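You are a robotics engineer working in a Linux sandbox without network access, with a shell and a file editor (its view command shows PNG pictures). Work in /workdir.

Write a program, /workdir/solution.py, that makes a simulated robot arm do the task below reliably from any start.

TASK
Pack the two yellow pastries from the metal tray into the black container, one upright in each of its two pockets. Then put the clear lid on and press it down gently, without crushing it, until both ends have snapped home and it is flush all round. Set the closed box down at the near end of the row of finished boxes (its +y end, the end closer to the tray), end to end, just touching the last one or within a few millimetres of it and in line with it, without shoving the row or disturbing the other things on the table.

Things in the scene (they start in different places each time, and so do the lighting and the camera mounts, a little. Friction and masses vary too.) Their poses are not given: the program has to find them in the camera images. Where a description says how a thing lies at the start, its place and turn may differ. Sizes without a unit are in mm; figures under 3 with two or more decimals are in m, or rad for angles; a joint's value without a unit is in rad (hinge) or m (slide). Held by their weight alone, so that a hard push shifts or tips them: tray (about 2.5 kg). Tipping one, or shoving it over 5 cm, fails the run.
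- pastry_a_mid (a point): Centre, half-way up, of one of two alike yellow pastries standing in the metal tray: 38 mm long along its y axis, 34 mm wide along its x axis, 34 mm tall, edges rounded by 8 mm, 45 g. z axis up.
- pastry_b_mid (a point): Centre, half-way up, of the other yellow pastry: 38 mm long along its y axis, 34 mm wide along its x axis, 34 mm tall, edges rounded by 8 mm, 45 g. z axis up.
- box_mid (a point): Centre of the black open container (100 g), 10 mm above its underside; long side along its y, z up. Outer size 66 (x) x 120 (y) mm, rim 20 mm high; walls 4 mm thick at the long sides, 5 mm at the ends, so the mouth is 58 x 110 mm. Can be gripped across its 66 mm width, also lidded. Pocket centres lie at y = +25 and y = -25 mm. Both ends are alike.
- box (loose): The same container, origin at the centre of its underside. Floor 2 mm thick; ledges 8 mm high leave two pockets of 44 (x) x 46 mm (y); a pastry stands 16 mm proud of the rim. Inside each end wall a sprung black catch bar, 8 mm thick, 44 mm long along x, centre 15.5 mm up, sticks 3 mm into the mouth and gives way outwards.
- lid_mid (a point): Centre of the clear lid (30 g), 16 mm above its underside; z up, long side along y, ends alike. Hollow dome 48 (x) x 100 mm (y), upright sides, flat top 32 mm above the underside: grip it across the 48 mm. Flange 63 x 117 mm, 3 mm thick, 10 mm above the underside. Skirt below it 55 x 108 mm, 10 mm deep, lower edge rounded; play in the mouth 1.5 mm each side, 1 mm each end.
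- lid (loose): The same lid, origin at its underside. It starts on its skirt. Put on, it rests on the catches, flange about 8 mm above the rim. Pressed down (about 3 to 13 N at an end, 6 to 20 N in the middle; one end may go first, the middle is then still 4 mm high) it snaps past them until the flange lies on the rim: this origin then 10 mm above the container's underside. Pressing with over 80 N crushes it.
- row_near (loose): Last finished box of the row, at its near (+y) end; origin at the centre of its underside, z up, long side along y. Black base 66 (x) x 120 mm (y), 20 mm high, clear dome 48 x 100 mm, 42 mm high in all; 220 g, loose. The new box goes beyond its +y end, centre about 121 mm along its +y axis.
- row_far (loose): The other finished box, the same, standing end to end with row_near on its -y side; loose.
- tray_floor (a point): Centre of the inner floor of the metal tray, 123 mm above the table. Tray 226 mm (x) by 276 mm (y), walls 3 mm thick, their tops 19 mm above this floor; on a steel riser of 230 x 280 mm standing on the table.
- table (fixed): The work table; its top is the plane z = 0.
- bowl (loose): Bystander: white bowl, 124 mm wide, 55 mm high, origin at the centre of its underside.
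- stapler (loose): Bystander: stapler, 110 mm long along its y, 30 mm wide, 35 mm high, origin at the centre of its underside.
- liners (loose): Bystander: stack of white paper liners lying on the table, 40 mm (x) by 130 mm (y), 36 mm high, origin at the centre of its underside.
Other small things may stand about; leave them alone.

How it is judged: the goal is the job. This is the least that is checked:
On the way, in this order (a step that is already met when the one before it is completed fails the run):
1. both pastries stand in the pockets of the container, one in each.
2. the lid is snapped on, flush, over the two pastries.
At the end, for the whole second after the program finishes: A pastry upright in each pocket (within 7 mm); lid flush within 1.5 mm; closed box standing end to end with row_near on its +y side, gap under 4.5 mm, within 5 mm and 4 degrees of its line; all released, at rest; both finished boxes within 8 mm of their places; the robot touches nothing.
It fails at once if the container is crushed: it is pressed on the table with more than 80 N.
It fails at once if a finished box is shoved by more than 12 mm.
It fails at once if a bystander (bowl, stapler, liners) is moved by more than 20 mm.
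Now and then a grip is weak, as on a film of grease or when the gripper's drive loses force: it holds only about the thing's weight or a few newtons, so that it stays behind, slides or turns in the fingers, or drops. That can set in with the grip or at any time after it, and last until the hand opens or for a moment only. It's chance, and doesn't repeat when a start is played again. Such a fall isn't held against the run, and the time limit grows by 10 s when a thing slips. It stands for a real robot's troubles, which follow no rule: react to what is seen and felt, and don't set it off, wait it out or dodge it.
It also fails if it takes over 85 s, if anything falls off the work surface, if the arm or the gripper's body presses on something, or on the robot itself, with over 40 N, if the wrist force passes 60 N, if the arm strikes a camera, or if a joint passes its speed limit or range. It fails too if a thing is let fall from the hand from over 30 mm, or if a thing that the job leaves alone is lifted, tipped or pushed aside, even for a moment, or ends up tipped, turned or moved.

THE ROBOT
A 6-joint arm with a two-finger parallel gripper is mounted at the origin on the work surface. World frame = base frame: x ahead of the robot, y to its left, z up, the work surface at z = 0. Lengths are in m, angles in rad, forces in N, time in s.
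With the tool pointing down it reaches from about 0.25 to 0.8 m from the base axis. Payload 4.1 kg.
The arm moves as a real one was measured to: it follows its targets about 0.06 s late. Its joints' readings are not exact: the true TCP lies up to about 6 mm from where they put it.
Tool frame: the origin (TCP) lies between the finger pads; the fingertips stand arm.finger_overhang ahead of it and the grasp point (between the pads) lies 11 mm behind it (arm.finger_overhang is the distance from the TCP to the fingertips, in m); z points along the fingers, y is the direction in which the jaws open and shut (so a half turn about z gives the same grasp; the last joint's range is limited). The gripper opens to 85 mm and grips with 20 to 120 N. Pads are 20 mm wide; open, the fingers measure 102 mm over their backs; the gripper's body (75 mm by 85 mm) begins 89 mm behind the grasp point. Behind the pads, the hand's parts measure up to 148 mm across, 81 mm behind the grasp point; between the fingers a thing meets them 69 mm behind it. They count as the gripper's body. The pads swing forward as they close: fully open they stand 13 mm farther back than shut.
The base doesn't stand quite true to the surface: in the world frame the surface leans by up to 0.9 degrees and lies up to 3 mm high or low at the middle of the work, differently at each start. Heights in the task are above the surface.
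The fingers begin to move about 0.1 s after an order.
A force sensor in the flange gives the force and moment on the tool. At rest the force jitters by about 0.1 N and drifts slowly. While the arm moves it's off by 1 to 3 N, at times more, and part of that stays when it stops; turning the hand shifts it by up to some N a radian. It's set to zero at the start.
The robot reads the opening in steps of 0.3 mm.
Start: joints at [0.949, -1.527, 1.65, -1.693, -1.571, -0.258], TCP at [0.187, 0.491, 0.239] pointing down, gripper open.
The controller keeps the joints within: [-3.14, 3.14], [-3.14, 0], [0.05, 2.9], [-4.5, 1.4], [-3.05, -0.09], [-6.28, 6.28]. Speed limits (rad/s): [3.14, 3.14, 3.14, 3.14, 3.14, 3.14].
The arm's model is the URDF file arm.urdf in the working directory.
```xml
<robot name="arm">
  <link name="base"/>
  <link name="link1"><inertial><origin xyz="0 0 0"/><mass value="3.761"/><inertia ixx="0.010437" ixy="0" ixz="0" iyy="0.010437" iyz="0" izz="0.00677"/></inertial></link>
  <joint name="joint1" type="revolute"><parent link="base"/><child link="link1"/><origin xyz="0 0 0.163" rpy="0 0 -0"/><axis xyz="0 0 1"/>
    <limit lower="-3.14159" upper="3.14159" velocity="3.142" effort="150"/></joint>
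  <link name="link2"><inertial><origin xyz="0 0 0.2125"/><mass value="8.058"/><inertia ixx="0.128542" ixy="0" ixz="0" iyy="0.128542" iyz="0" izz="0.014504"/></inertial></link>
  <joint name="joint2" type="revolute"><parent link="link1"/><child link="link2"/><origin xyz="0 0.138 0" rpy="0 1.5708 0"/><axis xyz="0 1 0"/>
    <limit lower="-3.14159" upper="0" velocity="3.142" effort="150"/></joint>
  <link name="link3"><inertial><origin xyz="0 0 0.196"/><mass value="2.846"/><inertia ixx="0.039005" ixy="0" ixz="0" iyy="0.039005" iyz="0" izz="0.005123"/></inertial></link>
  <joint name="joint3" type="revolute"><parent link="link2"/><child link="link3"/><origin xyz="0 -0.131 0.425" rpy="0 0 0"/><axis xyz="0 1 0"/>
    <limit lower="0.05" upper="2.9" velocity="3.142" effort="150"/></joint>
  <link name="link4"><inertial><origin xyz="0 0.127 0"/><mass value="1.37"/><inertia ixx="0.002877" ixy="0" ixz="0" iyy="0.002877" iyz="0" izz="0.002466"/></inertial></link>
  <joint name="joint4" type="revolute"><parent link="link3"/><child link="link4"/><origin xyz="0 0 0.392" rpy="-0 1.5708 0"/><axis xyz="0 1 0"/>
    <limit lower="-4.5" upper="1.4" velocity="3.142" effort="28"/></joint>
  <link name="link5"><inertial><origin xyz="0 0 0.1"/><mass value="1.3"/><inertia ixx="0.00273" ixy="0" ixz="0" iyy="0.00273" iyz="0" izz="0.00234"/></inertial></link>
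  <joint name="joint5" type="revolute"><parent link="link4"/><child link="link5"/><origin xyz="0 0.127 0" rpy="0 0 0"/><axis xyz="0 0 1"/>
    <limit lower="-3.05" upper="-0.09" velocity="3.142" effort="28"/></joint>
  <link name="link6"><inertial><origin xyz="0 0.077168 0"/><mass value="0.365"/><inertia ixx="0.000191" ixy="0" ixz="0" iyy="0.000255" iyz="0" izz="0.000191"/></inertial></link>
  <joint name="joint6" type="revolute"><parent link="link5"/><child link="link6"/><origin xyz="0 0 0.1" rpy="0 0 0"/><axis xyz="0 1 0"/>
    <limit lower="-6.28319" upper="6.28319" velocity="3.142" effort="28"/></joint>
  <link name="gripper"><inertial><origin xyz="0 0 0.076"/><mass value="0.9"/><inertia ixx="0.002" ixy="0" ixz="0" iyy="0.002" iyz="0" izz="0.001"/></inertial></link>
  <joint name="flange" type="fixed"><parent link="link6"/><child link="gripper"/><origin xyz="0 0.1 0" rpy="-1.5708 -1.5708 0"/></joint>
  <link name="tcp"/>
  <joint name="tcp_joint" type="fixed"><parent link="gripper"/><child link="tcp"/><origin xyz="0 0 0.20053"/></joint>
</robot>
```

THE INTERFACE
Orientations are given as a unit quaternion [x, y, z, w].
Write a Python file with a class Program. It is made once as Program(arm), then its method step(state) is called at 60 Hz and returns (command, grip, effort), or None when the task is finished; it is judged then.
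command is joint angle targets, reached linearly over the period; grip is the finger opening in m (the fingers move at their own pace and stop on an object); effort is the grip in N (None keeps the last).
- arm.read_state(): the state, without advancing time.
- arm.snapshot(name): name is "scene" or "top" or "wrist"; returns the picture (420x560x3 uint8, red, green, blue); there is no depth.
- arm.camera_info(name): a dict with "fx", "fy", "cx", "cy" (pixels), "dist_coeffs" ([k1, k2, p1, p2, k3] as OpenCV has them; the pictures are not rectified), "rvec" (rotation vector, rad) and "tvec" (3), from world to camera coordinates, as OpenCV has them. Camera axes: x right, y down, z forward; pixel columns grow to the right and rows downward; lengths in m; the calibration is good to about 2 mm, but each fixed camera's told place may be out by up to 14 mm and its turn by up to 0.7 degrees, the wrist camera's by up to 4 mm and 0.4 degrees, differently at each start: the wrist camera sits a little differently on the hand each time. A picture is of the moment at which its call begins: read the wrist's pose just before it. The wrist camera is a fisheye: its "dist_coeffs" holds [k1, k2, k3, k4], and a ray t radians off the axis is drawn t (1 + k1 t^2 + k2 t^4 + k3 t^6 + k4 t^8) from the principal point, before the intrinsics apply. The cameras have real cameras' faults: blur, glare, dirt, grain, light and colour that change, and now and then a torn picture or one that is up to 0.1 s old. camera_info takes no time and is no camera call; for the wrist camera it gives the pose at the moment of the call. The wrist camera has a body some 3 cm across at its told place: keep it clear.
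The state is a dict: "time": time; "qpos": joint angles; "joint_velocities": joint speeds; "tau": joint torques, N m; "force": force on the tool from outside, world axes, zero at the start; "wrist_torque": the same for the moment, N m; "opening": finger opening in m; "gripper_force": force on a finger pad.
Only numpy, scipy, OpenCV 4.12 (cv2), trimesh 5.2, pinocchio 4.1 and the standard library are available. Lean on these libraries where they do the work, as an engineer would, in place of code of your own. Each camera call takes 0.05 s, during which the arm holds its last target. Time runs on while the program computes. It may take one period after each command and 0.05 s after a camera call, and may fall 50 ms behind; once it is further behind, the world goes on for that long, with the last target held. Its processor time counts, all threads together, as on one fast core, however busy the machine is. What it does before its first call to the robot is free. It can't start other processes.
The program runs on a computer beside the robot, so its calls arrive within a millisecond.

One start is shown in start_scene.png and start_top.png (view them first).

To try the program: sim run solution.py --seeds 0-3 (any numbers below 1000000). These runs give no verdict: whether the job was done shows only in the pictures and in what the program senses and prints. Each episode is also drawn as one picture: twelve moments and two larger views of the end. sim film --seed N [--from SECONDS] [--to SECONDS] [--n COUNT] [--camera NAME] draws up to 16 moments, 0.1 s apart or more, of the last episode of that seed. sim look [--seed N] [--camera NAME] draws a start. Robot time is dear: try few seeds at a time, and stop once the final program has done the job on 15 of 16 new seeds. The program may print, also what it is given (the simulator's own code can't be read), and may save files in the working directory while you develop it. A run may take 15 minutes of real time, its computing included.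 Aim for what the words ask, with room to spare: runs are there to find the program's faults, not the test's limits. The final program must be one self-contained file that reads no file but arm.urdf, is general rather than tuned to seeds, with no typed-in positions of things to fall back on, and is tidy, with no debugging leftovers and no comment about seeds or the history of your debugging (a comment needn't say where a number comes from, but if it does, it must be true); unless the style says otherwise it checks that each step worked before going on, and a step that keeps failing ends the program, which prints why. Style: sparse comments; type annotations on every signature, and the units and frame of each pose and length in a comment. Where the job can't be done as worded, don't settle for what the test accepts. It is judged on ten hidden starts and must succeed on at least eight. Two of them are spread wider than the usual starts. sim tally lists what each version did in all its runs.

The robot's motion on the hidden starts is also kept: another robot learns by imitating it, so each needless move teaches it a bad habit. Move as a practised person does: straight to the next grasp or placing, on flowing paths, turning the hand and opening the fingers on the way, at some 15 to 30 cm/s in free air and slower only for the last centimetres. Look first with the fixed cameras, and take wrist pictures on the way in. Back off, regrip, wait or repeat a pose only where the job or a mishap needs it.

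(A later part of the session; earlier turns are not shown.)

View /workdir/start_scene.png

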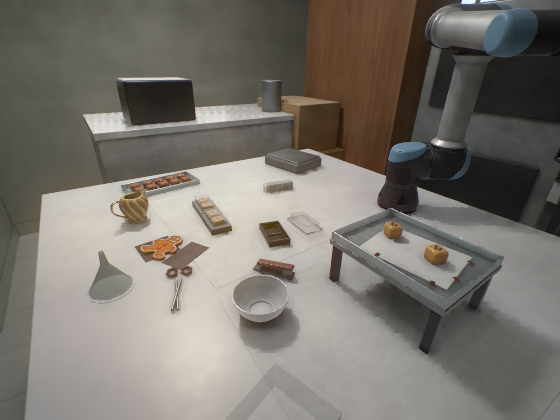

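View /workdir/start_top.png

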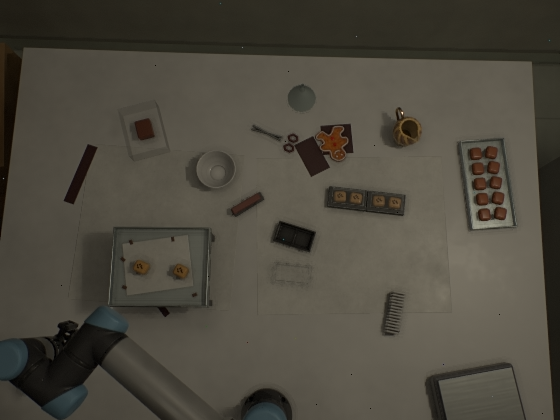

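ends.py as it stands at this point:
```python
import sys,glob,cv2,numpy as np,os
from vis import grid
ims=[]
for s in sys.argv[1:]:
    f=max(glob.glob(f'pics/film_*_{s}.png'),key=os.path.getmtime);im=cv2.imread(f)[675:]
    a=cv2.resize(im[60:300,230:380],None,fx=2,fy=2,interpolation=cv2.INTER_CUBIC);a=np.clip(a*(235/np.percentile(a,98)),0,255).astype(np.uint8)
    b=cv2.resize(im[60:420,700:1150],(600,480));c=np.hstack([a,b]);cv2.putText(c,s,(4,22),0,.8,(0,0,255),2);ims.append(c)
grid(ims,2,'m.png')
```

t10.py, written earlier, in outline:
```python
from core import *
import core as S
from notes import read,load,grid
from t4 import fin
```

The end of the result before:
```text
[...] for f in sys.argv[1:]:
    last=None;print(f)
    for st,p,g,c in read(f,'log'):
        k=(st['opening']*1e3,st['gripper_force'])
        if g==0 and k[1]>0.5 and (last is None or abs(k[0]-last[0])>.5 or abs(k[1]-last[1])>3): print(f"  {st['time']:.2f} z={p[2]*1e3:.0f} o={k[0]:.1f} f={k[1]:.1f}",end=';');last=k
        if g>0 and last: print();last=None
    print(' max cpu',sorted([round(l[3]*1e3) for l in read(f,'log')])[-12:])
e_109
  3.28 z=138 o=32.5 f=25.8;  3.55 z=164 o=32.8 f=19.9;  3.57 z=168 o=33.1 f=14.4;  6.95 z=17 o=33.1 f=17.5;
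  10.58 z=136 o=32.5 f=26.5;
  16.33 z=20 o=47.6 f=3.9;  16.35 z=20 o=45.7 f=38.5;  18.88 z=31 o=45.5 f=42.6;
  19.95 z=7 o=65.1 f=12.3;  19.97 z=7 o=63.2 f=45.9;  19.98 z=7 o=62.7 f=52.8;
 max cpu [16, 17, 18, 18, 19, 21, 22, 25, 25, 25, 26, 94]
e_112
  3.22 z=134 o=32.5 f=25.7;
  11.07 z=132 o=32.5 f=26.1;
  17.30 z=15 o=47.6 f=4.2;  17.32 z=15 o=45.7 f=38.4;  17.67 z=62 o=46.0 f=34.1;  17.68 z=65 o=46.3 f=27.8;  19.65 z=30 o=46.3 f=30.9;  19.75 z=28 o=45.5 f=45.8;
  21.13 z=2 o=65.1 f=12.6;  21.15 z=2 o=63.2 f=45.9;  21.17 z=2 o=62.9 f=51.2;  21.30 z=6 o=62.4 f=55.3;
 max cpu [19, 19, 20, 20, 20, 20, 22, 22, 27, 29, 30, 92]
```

```bash
cd /workdir && awk 'length>120' solution.py; md5sum solution.py; sim run solution.py --seeds 200-205 | grep -v drawn; python3 ends.py 200 201 202 203 204 205
```

View /workdir/m.png

```text
3abdf95d7271fed14c2b940aff067343  solution.py
seed 200: ran (24.32 s)
  peaks (forces smoothed over 0.04 s; joint_speed as a share of its limit): {'wrist_N': 38.87, 'joint_speed': 0.56}
seed 201: ran (25.7 s)
  peaks (forces smoothed over 0.04 s; joint_speed as a share of its limit): {'wrist_N': 34.34, 'joint_speed': 0.5}
seed 202: ran (25.63 s)
  peaks (forces smoothed over 0.04 s; joint_speed as a share of its limit): {'wrist_N': 35.29, 'joint_speed': 0.47}
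seed 203: ran (24.47 s)
  peaks (forces smoothed over 0.04 s; joint_speed as a share of its limit): {'wrist_N': 37.57, 'joint_speed': 0.56}
seed 204: ran (25.08 s)
  peaks (forces smoothed over 0.04 s; joint_speed as a share of its limit): {'wrist_N': 40.58, 'joint_speed': 0.56}
seed 205: ran (25.63 s)
  peaks (forces smoothed over 0.04 s; joint_speed as a share of its limit): {'wrist_N': 37.08, 'joint_speed': 0.51}
6 run
```

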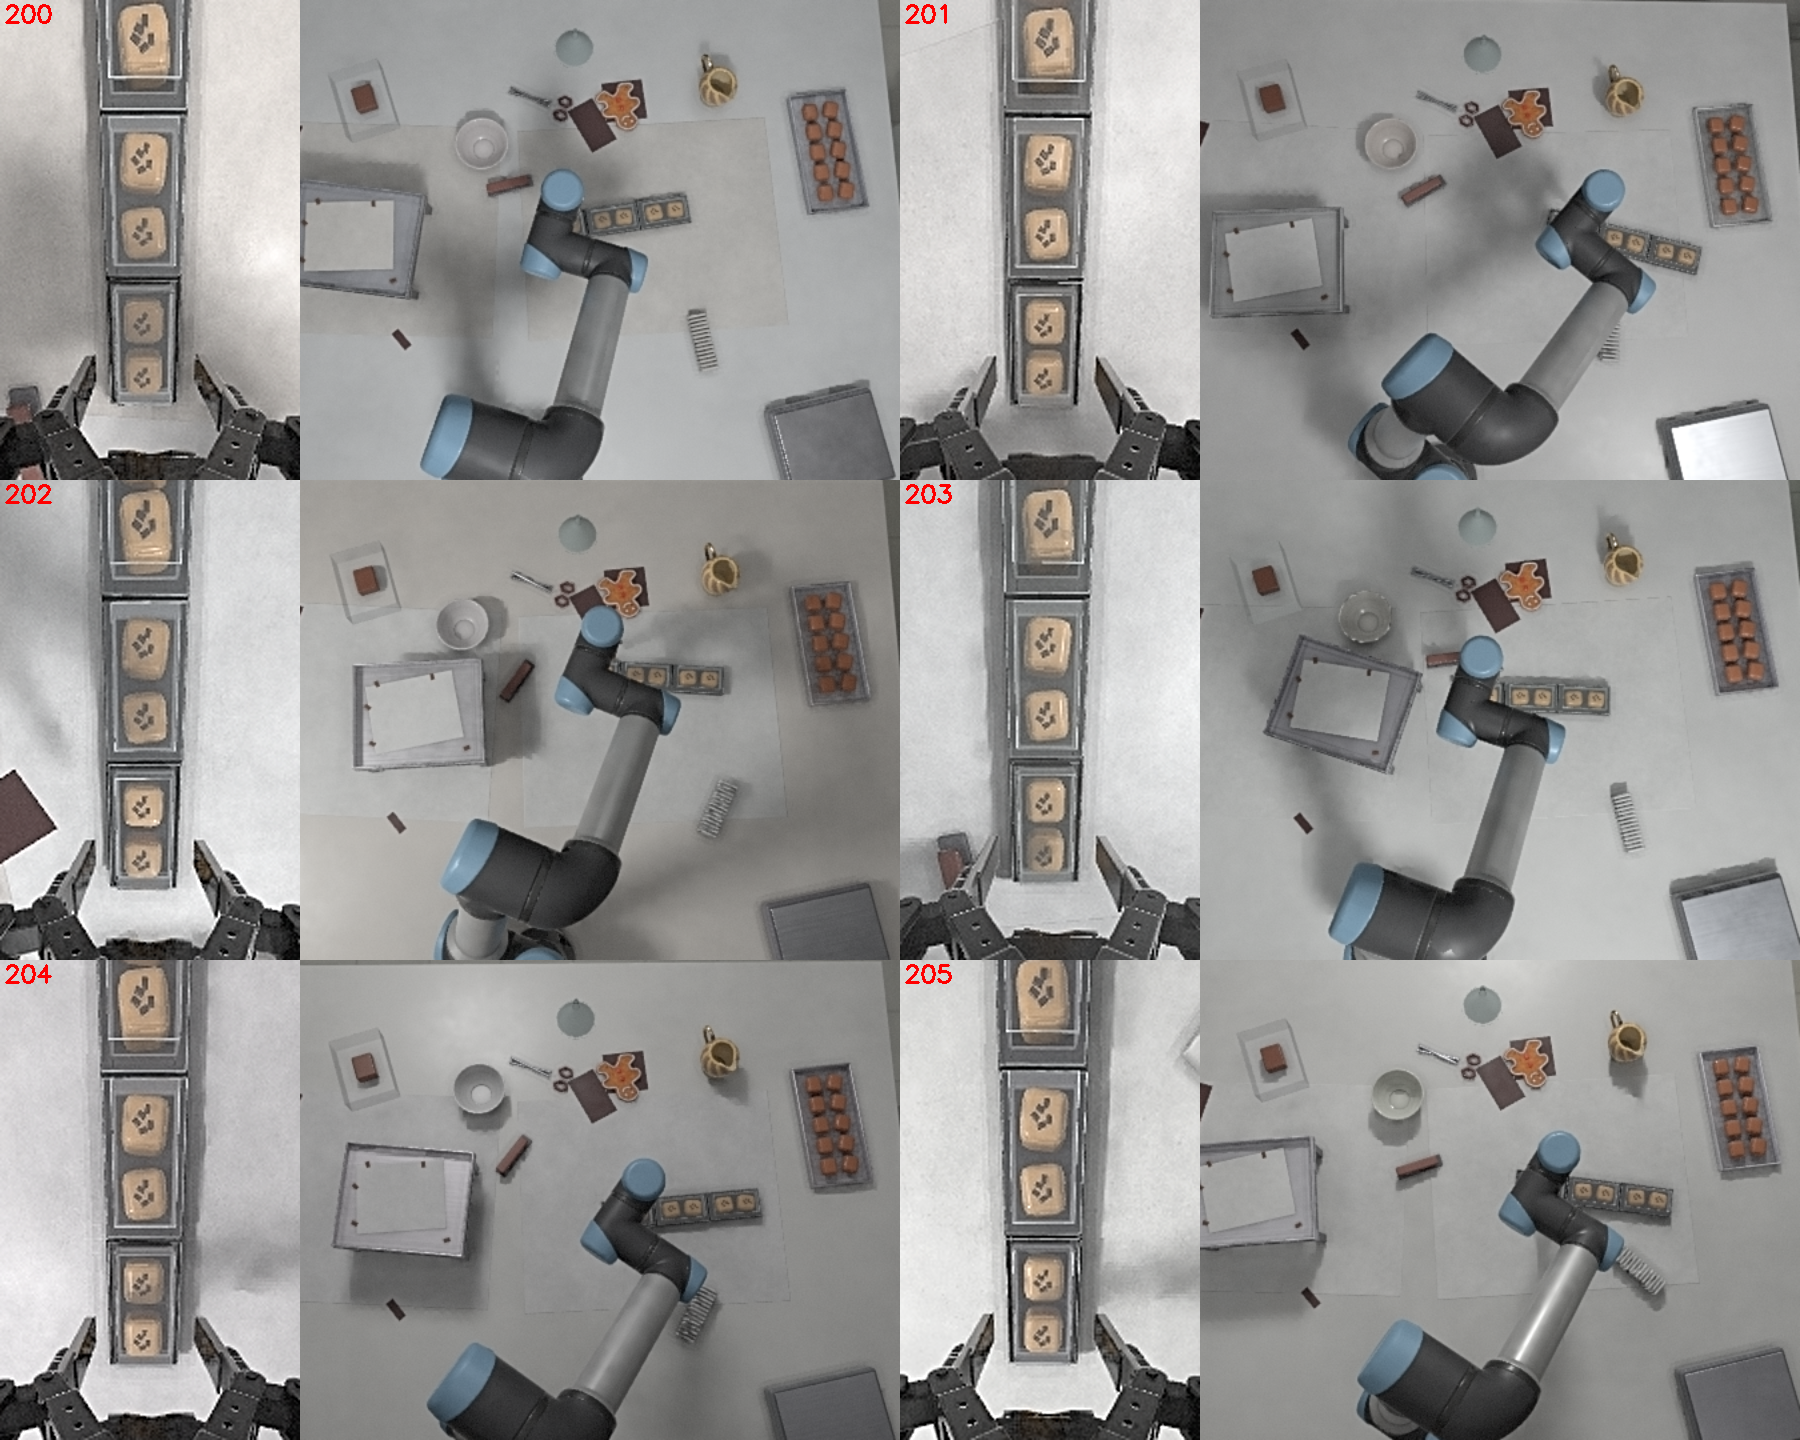

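```bash
cd /workdir && sim run solution.py --seeds 206-210 | grep -v drawn; python3 ends.py 206 207 208 209 210
```

View /workdir/m.png

```text
seed 206: ran (24.75 s)
  peaks (forces smoothed over 0.04 s; joint_speed as a share of its limit): {'wrist_N': 34.92, 'joint_speed': 0.55}
seed 207: ran (25.83 s)
  peaks (forces smoothed over 0.04 s; joint_speed as a share of its limit): {'wrist_N': 35.37, 'joint_speed': 0.48}
seed 208: ran (29.15 s)
  peaks (forces smoothed over 0.04 s; joint_speed as a share of its limit): {'wrist_N': 36.88, 'joint_speed': 0.56}
seed 209: ran (25.72 s)
  peaks (forces smoothed over 0.04 s; joint_speed as a share of its limit): {'wrist_N': 38.32, 'joint_speed': 0.48}
seed 210: ran (24.87 s)
  peaks (forces smoothed over 0.04 s; joint_speed as a share of its limit): {'wrist_N': 34.55, 'joint_speed': 0.58}
5 run
```

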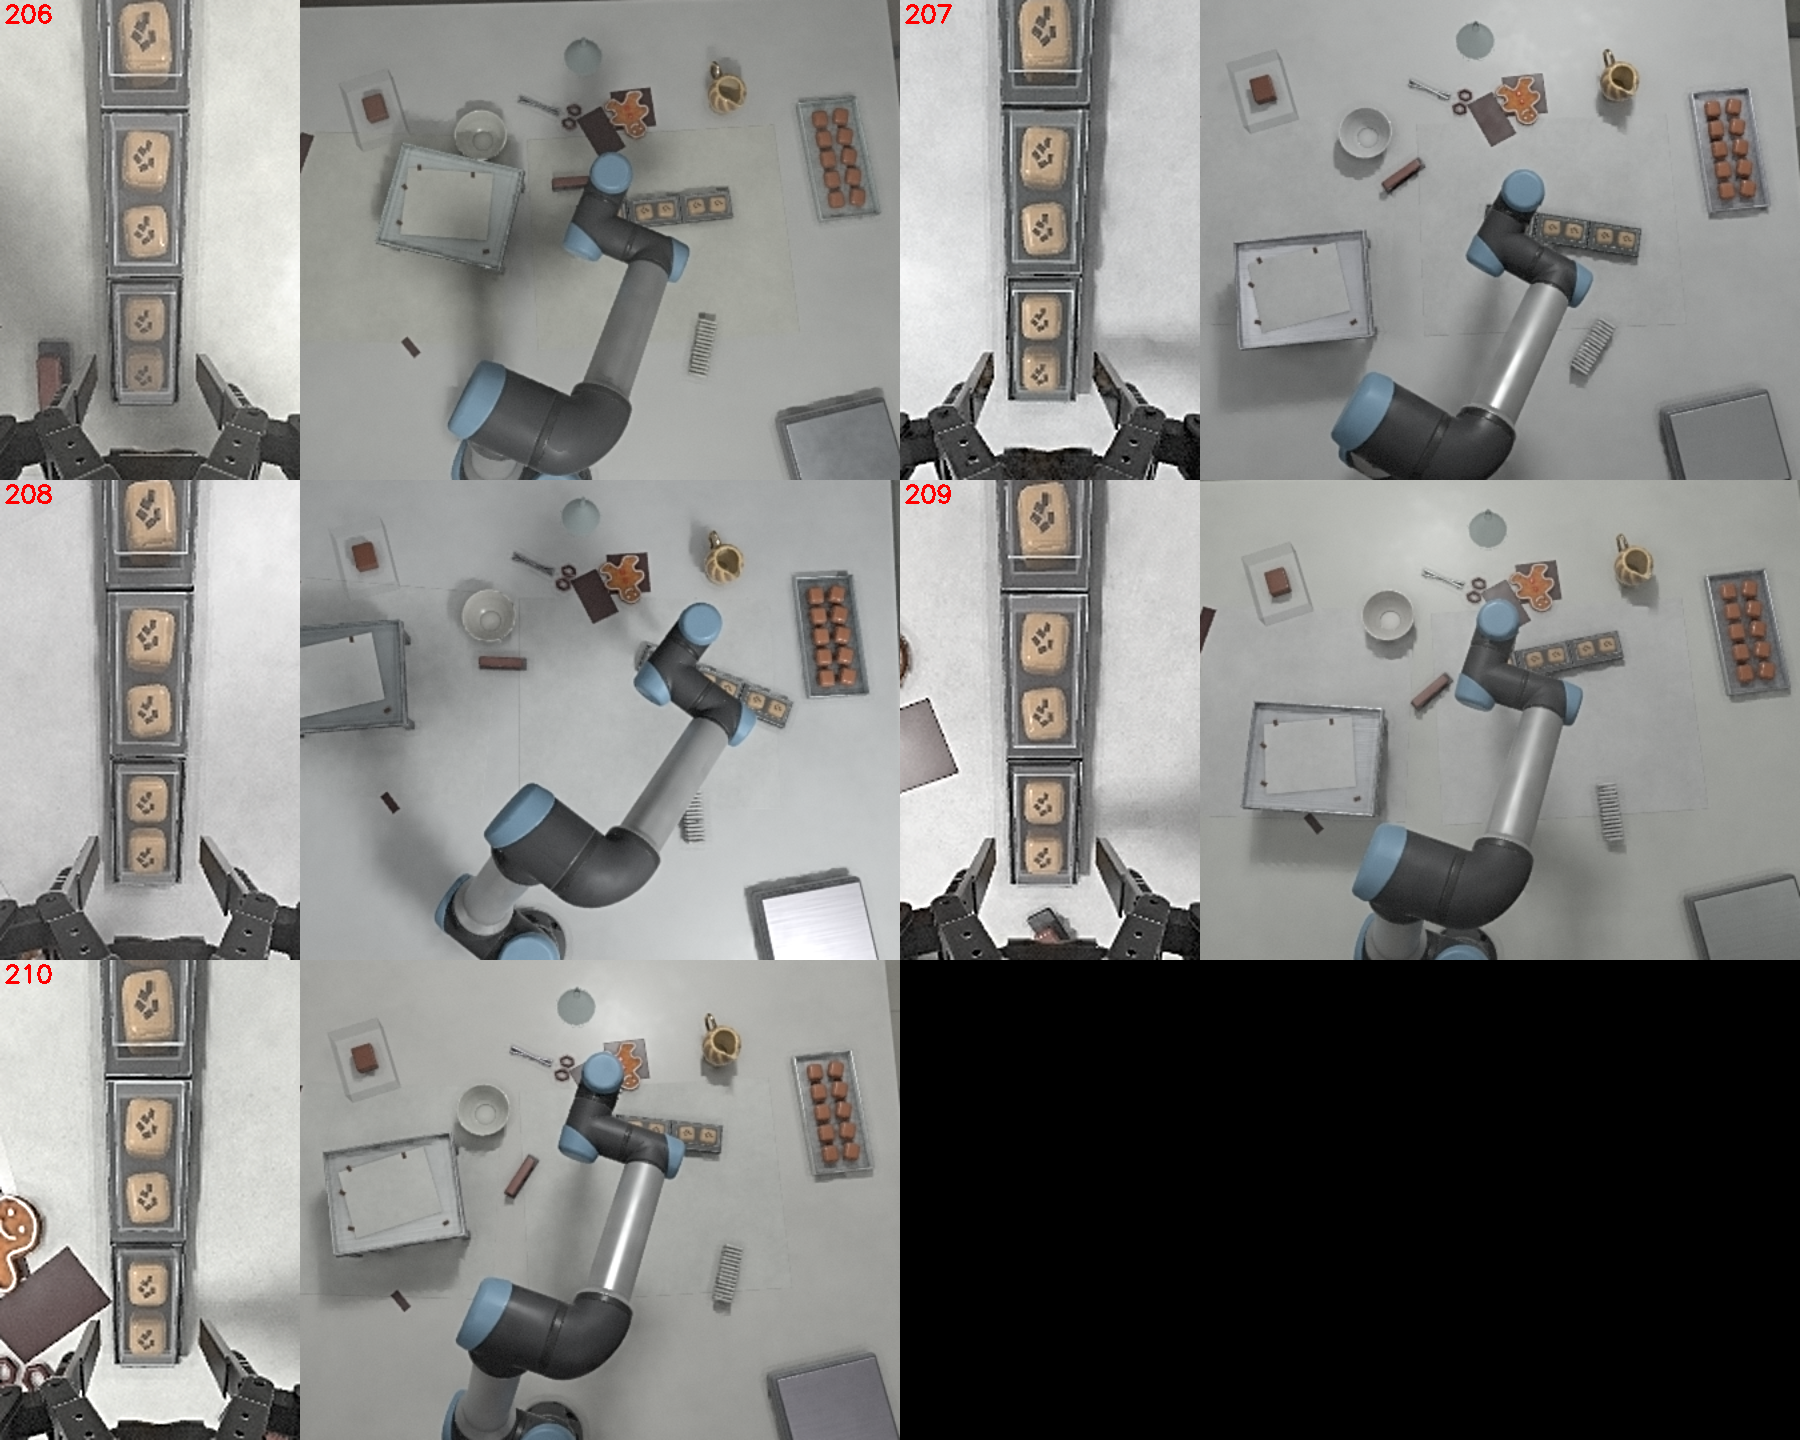

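```bash
cd /workdir && sim run solution.py --seeds 211-215 | grep -v drawn; python3 ends.py 211 212 213 214 215
```

View /workdir/m.png

```text
seed 211: ran (26.07 s)
  peaks (forces smoothed over 0.04 s; joint_speed as a share of its limit): {'wrist_N': 34.03, 'joint_speed': 0.51}
seed 212: ran (29.28 s)
  peaks (forces smoothed over 0.04 s; joint_speed as a share of its limit): {'wrist_N': 34.48, 'joint_speed': 0.57}
seed 213: ran (27.43 s)
  peaks (forces smoothed over 0.04 s; joint_speed as a share of its limit): {'wrist_N': 36.25, 'joint_speed': 0.47}
seed 214: ran (16.07 s)
  peaks (forces smoothed over 0.04 s; joint_speed as a share of its limit): {'wrist_N': 5.23, 'joint_speed': 0.46}
  printed:
    While packing a pastry: cannot make out the container.
    While packing a pastry: cannot make out the container.
    While packing a pastry: cannot make out the container.
    While packing a pastry: cannot make out the container.
    While packing a pastry: cannot make out the container.
    While packing a pastry: cannot make out the container.
    Stopped: packing a pastry keeps failing: cannot make out the container.
seed 215: ran (26.6 s)
  peaks (forces smoothed over 0.04 s; joint_speed as a share of its limit): {'wrist_N': 33.99, 'joint_speed': 0.49}
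5 run
```

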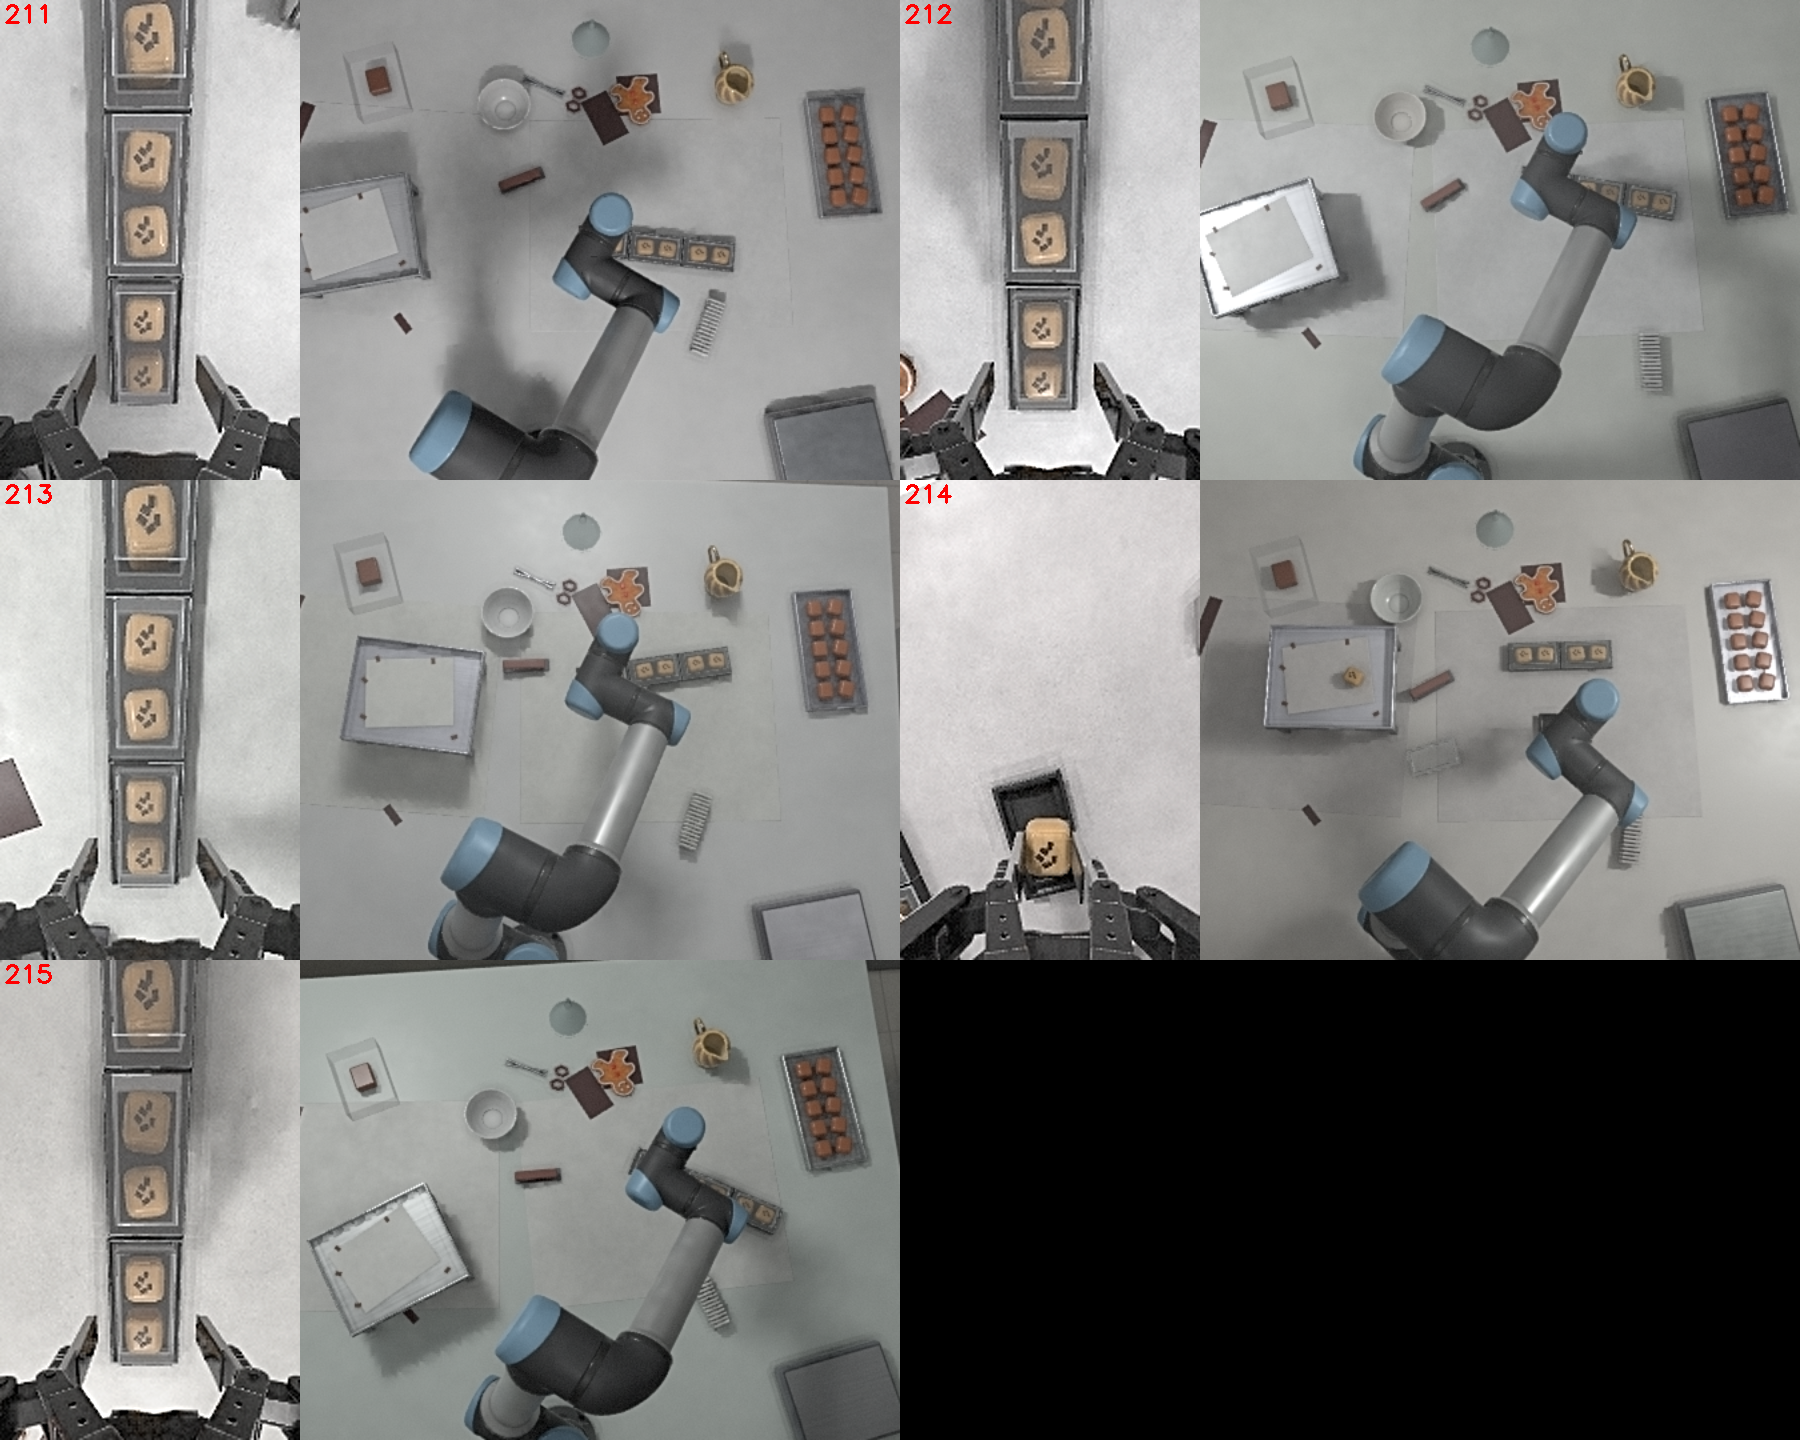

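```bash
cd /workdir && cp solution.py v_200.py && cat > t35.py <<'EOF'
from t10 import *
import time
RUNS=[f'd_{i}' for i in (0,2,3,4,5,6,7,102,103)]+['e_109','e_112']+[f'x_{i}' for i in (8,9,10,11,12,13,14,15)]
def dy(a,b): return np.degrees((yaw_of(a)-yaw_of(b)+np.pi/2)%np.pi-np.pi/2)
def box_sum(grey):
    (x, y), margin = BOX_HALF, 0.006
    side, end = cv2.blur(grey, (3, cells(1.8 * y))), cv2.blur(grey, (cells(1.6 * x), 3))
    steps = [probe(side, s * (x + margin), 0) - probe(side, s * (x - margin), 0) for s in (1, -1)]
    steps += [probe(end, 0, s * (y + margin)) - probe(end, 0, s * (y - margin)) for s in (1, -1)]
    return (np.minimum.reduce(steps)+sum(steps)/4)/2
for f in RUNS:
    N=read(f,'note');t=read(f,'top')[0];v=View(t[0],t[1]);B=[n for n in N if n[0]=='the container'][0][7];R=[n for n in N if n[0]=='the row'][-1][7]
    o=f'{f:6s}'
    for sc in(box_score,box_sum):
        r=fin(search(WORKSPACE,[log_grey(v,WORKSPACE,.015)],sc,2));p=min(r,key=lambda a:apart(a[1],B))[1];o+=f' | {dy(p,B):5.1f} {(p-B)[:2,3]*1e3}'
        if sc is box_score: p0=p
    o+=' ||'
    for a in(0,12,-12,20,-20):
        q,k=fin(best_fit(v,box_model,turns(p0,(a,a+14,a-14)),[.009,.009,0,0,0,.13]));o+=f' {dy(q,B):5.1f}'
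    r=fin(search(WORKSPACE,[WORKSPACE.picture(v,v.yellow,.035)],row_score))[0][1]
    print(o,f'q={k:.2f}',(q-B)[:2,3]*1e3,f'row {dy(r,R):.1f}',[f'{between(n[9],n[7])[:2,3]*1e3} {dy(n[9],n[7]):.1f}' for n in N if n[0]=='the lid'][0])
EOF
python3 t35.py
```

```text
d_0    |  -2.9 [ 2.  -2.2] |  -2.9 [ 4.7 -3.5] ||   0.0  -0.1  -0.3  -0.2  -0.4 q=0.46 [ 4.  -2.4] row -1.4 [ 5.5 -4.4] 2.1
d_2    |   6.5 [14.4 -4. ] |   1.5 [16.6 -3.4] ||  -0.5  -0.3  -0.5  -0.0  -0.4 q=0.46 [16.3 -4.6] row -0.5 [1.6 0.4] -0.2
d_3    |  -0.1 [  2.4 -15.3] |  -0.1 [  3.5 -18.1] ||  -0.6  -0.6  -0.7  -0.5  -0.6 q=0.41 [  2.3 -19. ] row 1.3 [ 3.9 -0.2] 0.1
d_4    |   0.0 [-6.8 -5.9] |   0.0 [-8.9 -2.2] ||  -0.4  -0.5  -0.5  -0.4  -0.5 q=0.41 [-9.9 -2. ] row -0.2 [ 0.7 -0.7] 0.3
d_5    |  11.7 [ -1.  -10.5] |   1.7 [-0.1 -5.1] ||  -0.8  -0.7  -0.8   2.9  -0.7 q=0.44 [-1.5 -5.9] row -0.1 [0.4 0.1] 0.2
d_6    |  -0.0 [-1.2 -8.1] |  -0.0 [ -0.2 -10.9] ||  -0.6  -0.3  -0.4  -0.2  -0.3 q=0.48 [ -0.9 -10.5] row -1.6 [-0.5 -0.1] 0.1
d_7    |  -0.0 [ 4.7 -3.7] |  -0.0 [ 3.7 -6.5] ||   0.1   0.1   0.2   0.3   0.0 q=0.45 [ 3.1 -6.2] row -1.3 [-0.7 -5.7] -2.0
d_102  |  -7.8 [16.5 13.4] |  -2.8 [18.3 10.1] ||  -0.3  -0.3  -0.3  -0.2  -0.7 q=0.43 [15.6  9.5] row -2.9 [-1.  -0.8] 0.8
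d_103  |  -2.0 [ 3.5 23.7] |  -2.0 [ 3.5 23.7] ||  -0.2  -0.3  -1.5   0.1  -0.5 q=0.45 [ 3.6 23.1] row -2.6 [ 1.  -0.2] -0.2
e_109  |   2.4 [ -1.7 -26.1] |   2.4 [ -1.7 -26.1] ||   0.1   3.0   0.1   0.2   0.0 q=0.39 [ -4.9 -26.8] row 3.0 [-0.1 -4.9] -0.5
e_112  |   4.0 [ 8.1 11.6] |  -1.0 [ 6.3 14.2] ||   0.3   0.4   0.3   0.4   0.3 q=0.43 [ 6.1 13.2] row -0.2 [ 0.7 -6.7] -0.3
x_8    |  -5.5 [ 4.6 -4.8] |  -0.5 [ 4.9 -7.3] ||  -1.3  -1.2  -1.3  -0.6  -1.4 q=0.43 [ 4.1 -9.7] row -0.3 [ 4.3 -5.7] 1.5
x_9    |  -2.5 [13.5  2.4] |  -2.5 [13.5  2.4] ||  -0.2  -0.3  -0.5  -0.4  -0.7 q=0.46 [13.8  1.3] row -0.5 [ 0.3 -1.9] -0.2
x_10   |   1.5 [0.3 3.1] |   1.5 [0.3 3.1] ||  -0.4   0.0  -0.3   0.2  -0.1 q=0.47 [-1.1  2.2] row -1.0 [ 0.3 -4.7] -0.1
x_11   |   0.1 [-12.2  -2. ] |   0.1 [-12.2  -2. ] ||  -0.0  -0.0   0.0   0.1  -0.1 q=0.32 [-16.4  -3. ] row 1.1 [-0.3 -3.1] -0.5
x_12   | -11.8 [ 1.1 11.9] |  -1.8 [2.2 7.4] ||  -0.4  -0.4  -0.5  -0.4  -1.6 q=0.41 [1.  8.4] row 1.5 [ 1.2 -0.5] -0.5
x_13   |   2.0 [12.5  6.5] |  -3.0 [16.3  7.1] ||  -0.6  -0.6  -0.6  -0.6  -0.7 q=0.45 [15.9  6.1] row -0.9 [-3.7 -2.2] 0.2
x_14   |   4.5 [-4.6  7. ] |  -0.5 [-4.2  9.3] ||   0.3   0.2   0.3   0.4   0.2 q=0.42 [-3.4  8.7] row -0.4 [ 0.5 -0.2] -0.0
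x_15   | -10.9 [-4.9 11.4] |  -0.9 [-4.1 11.2] ||  -0.4  -0.4  -0.4  -0.4  -1.7 q=0.39 [-2.6  6.4] row -2.9 [-0.2 -0.1] 0.6
```

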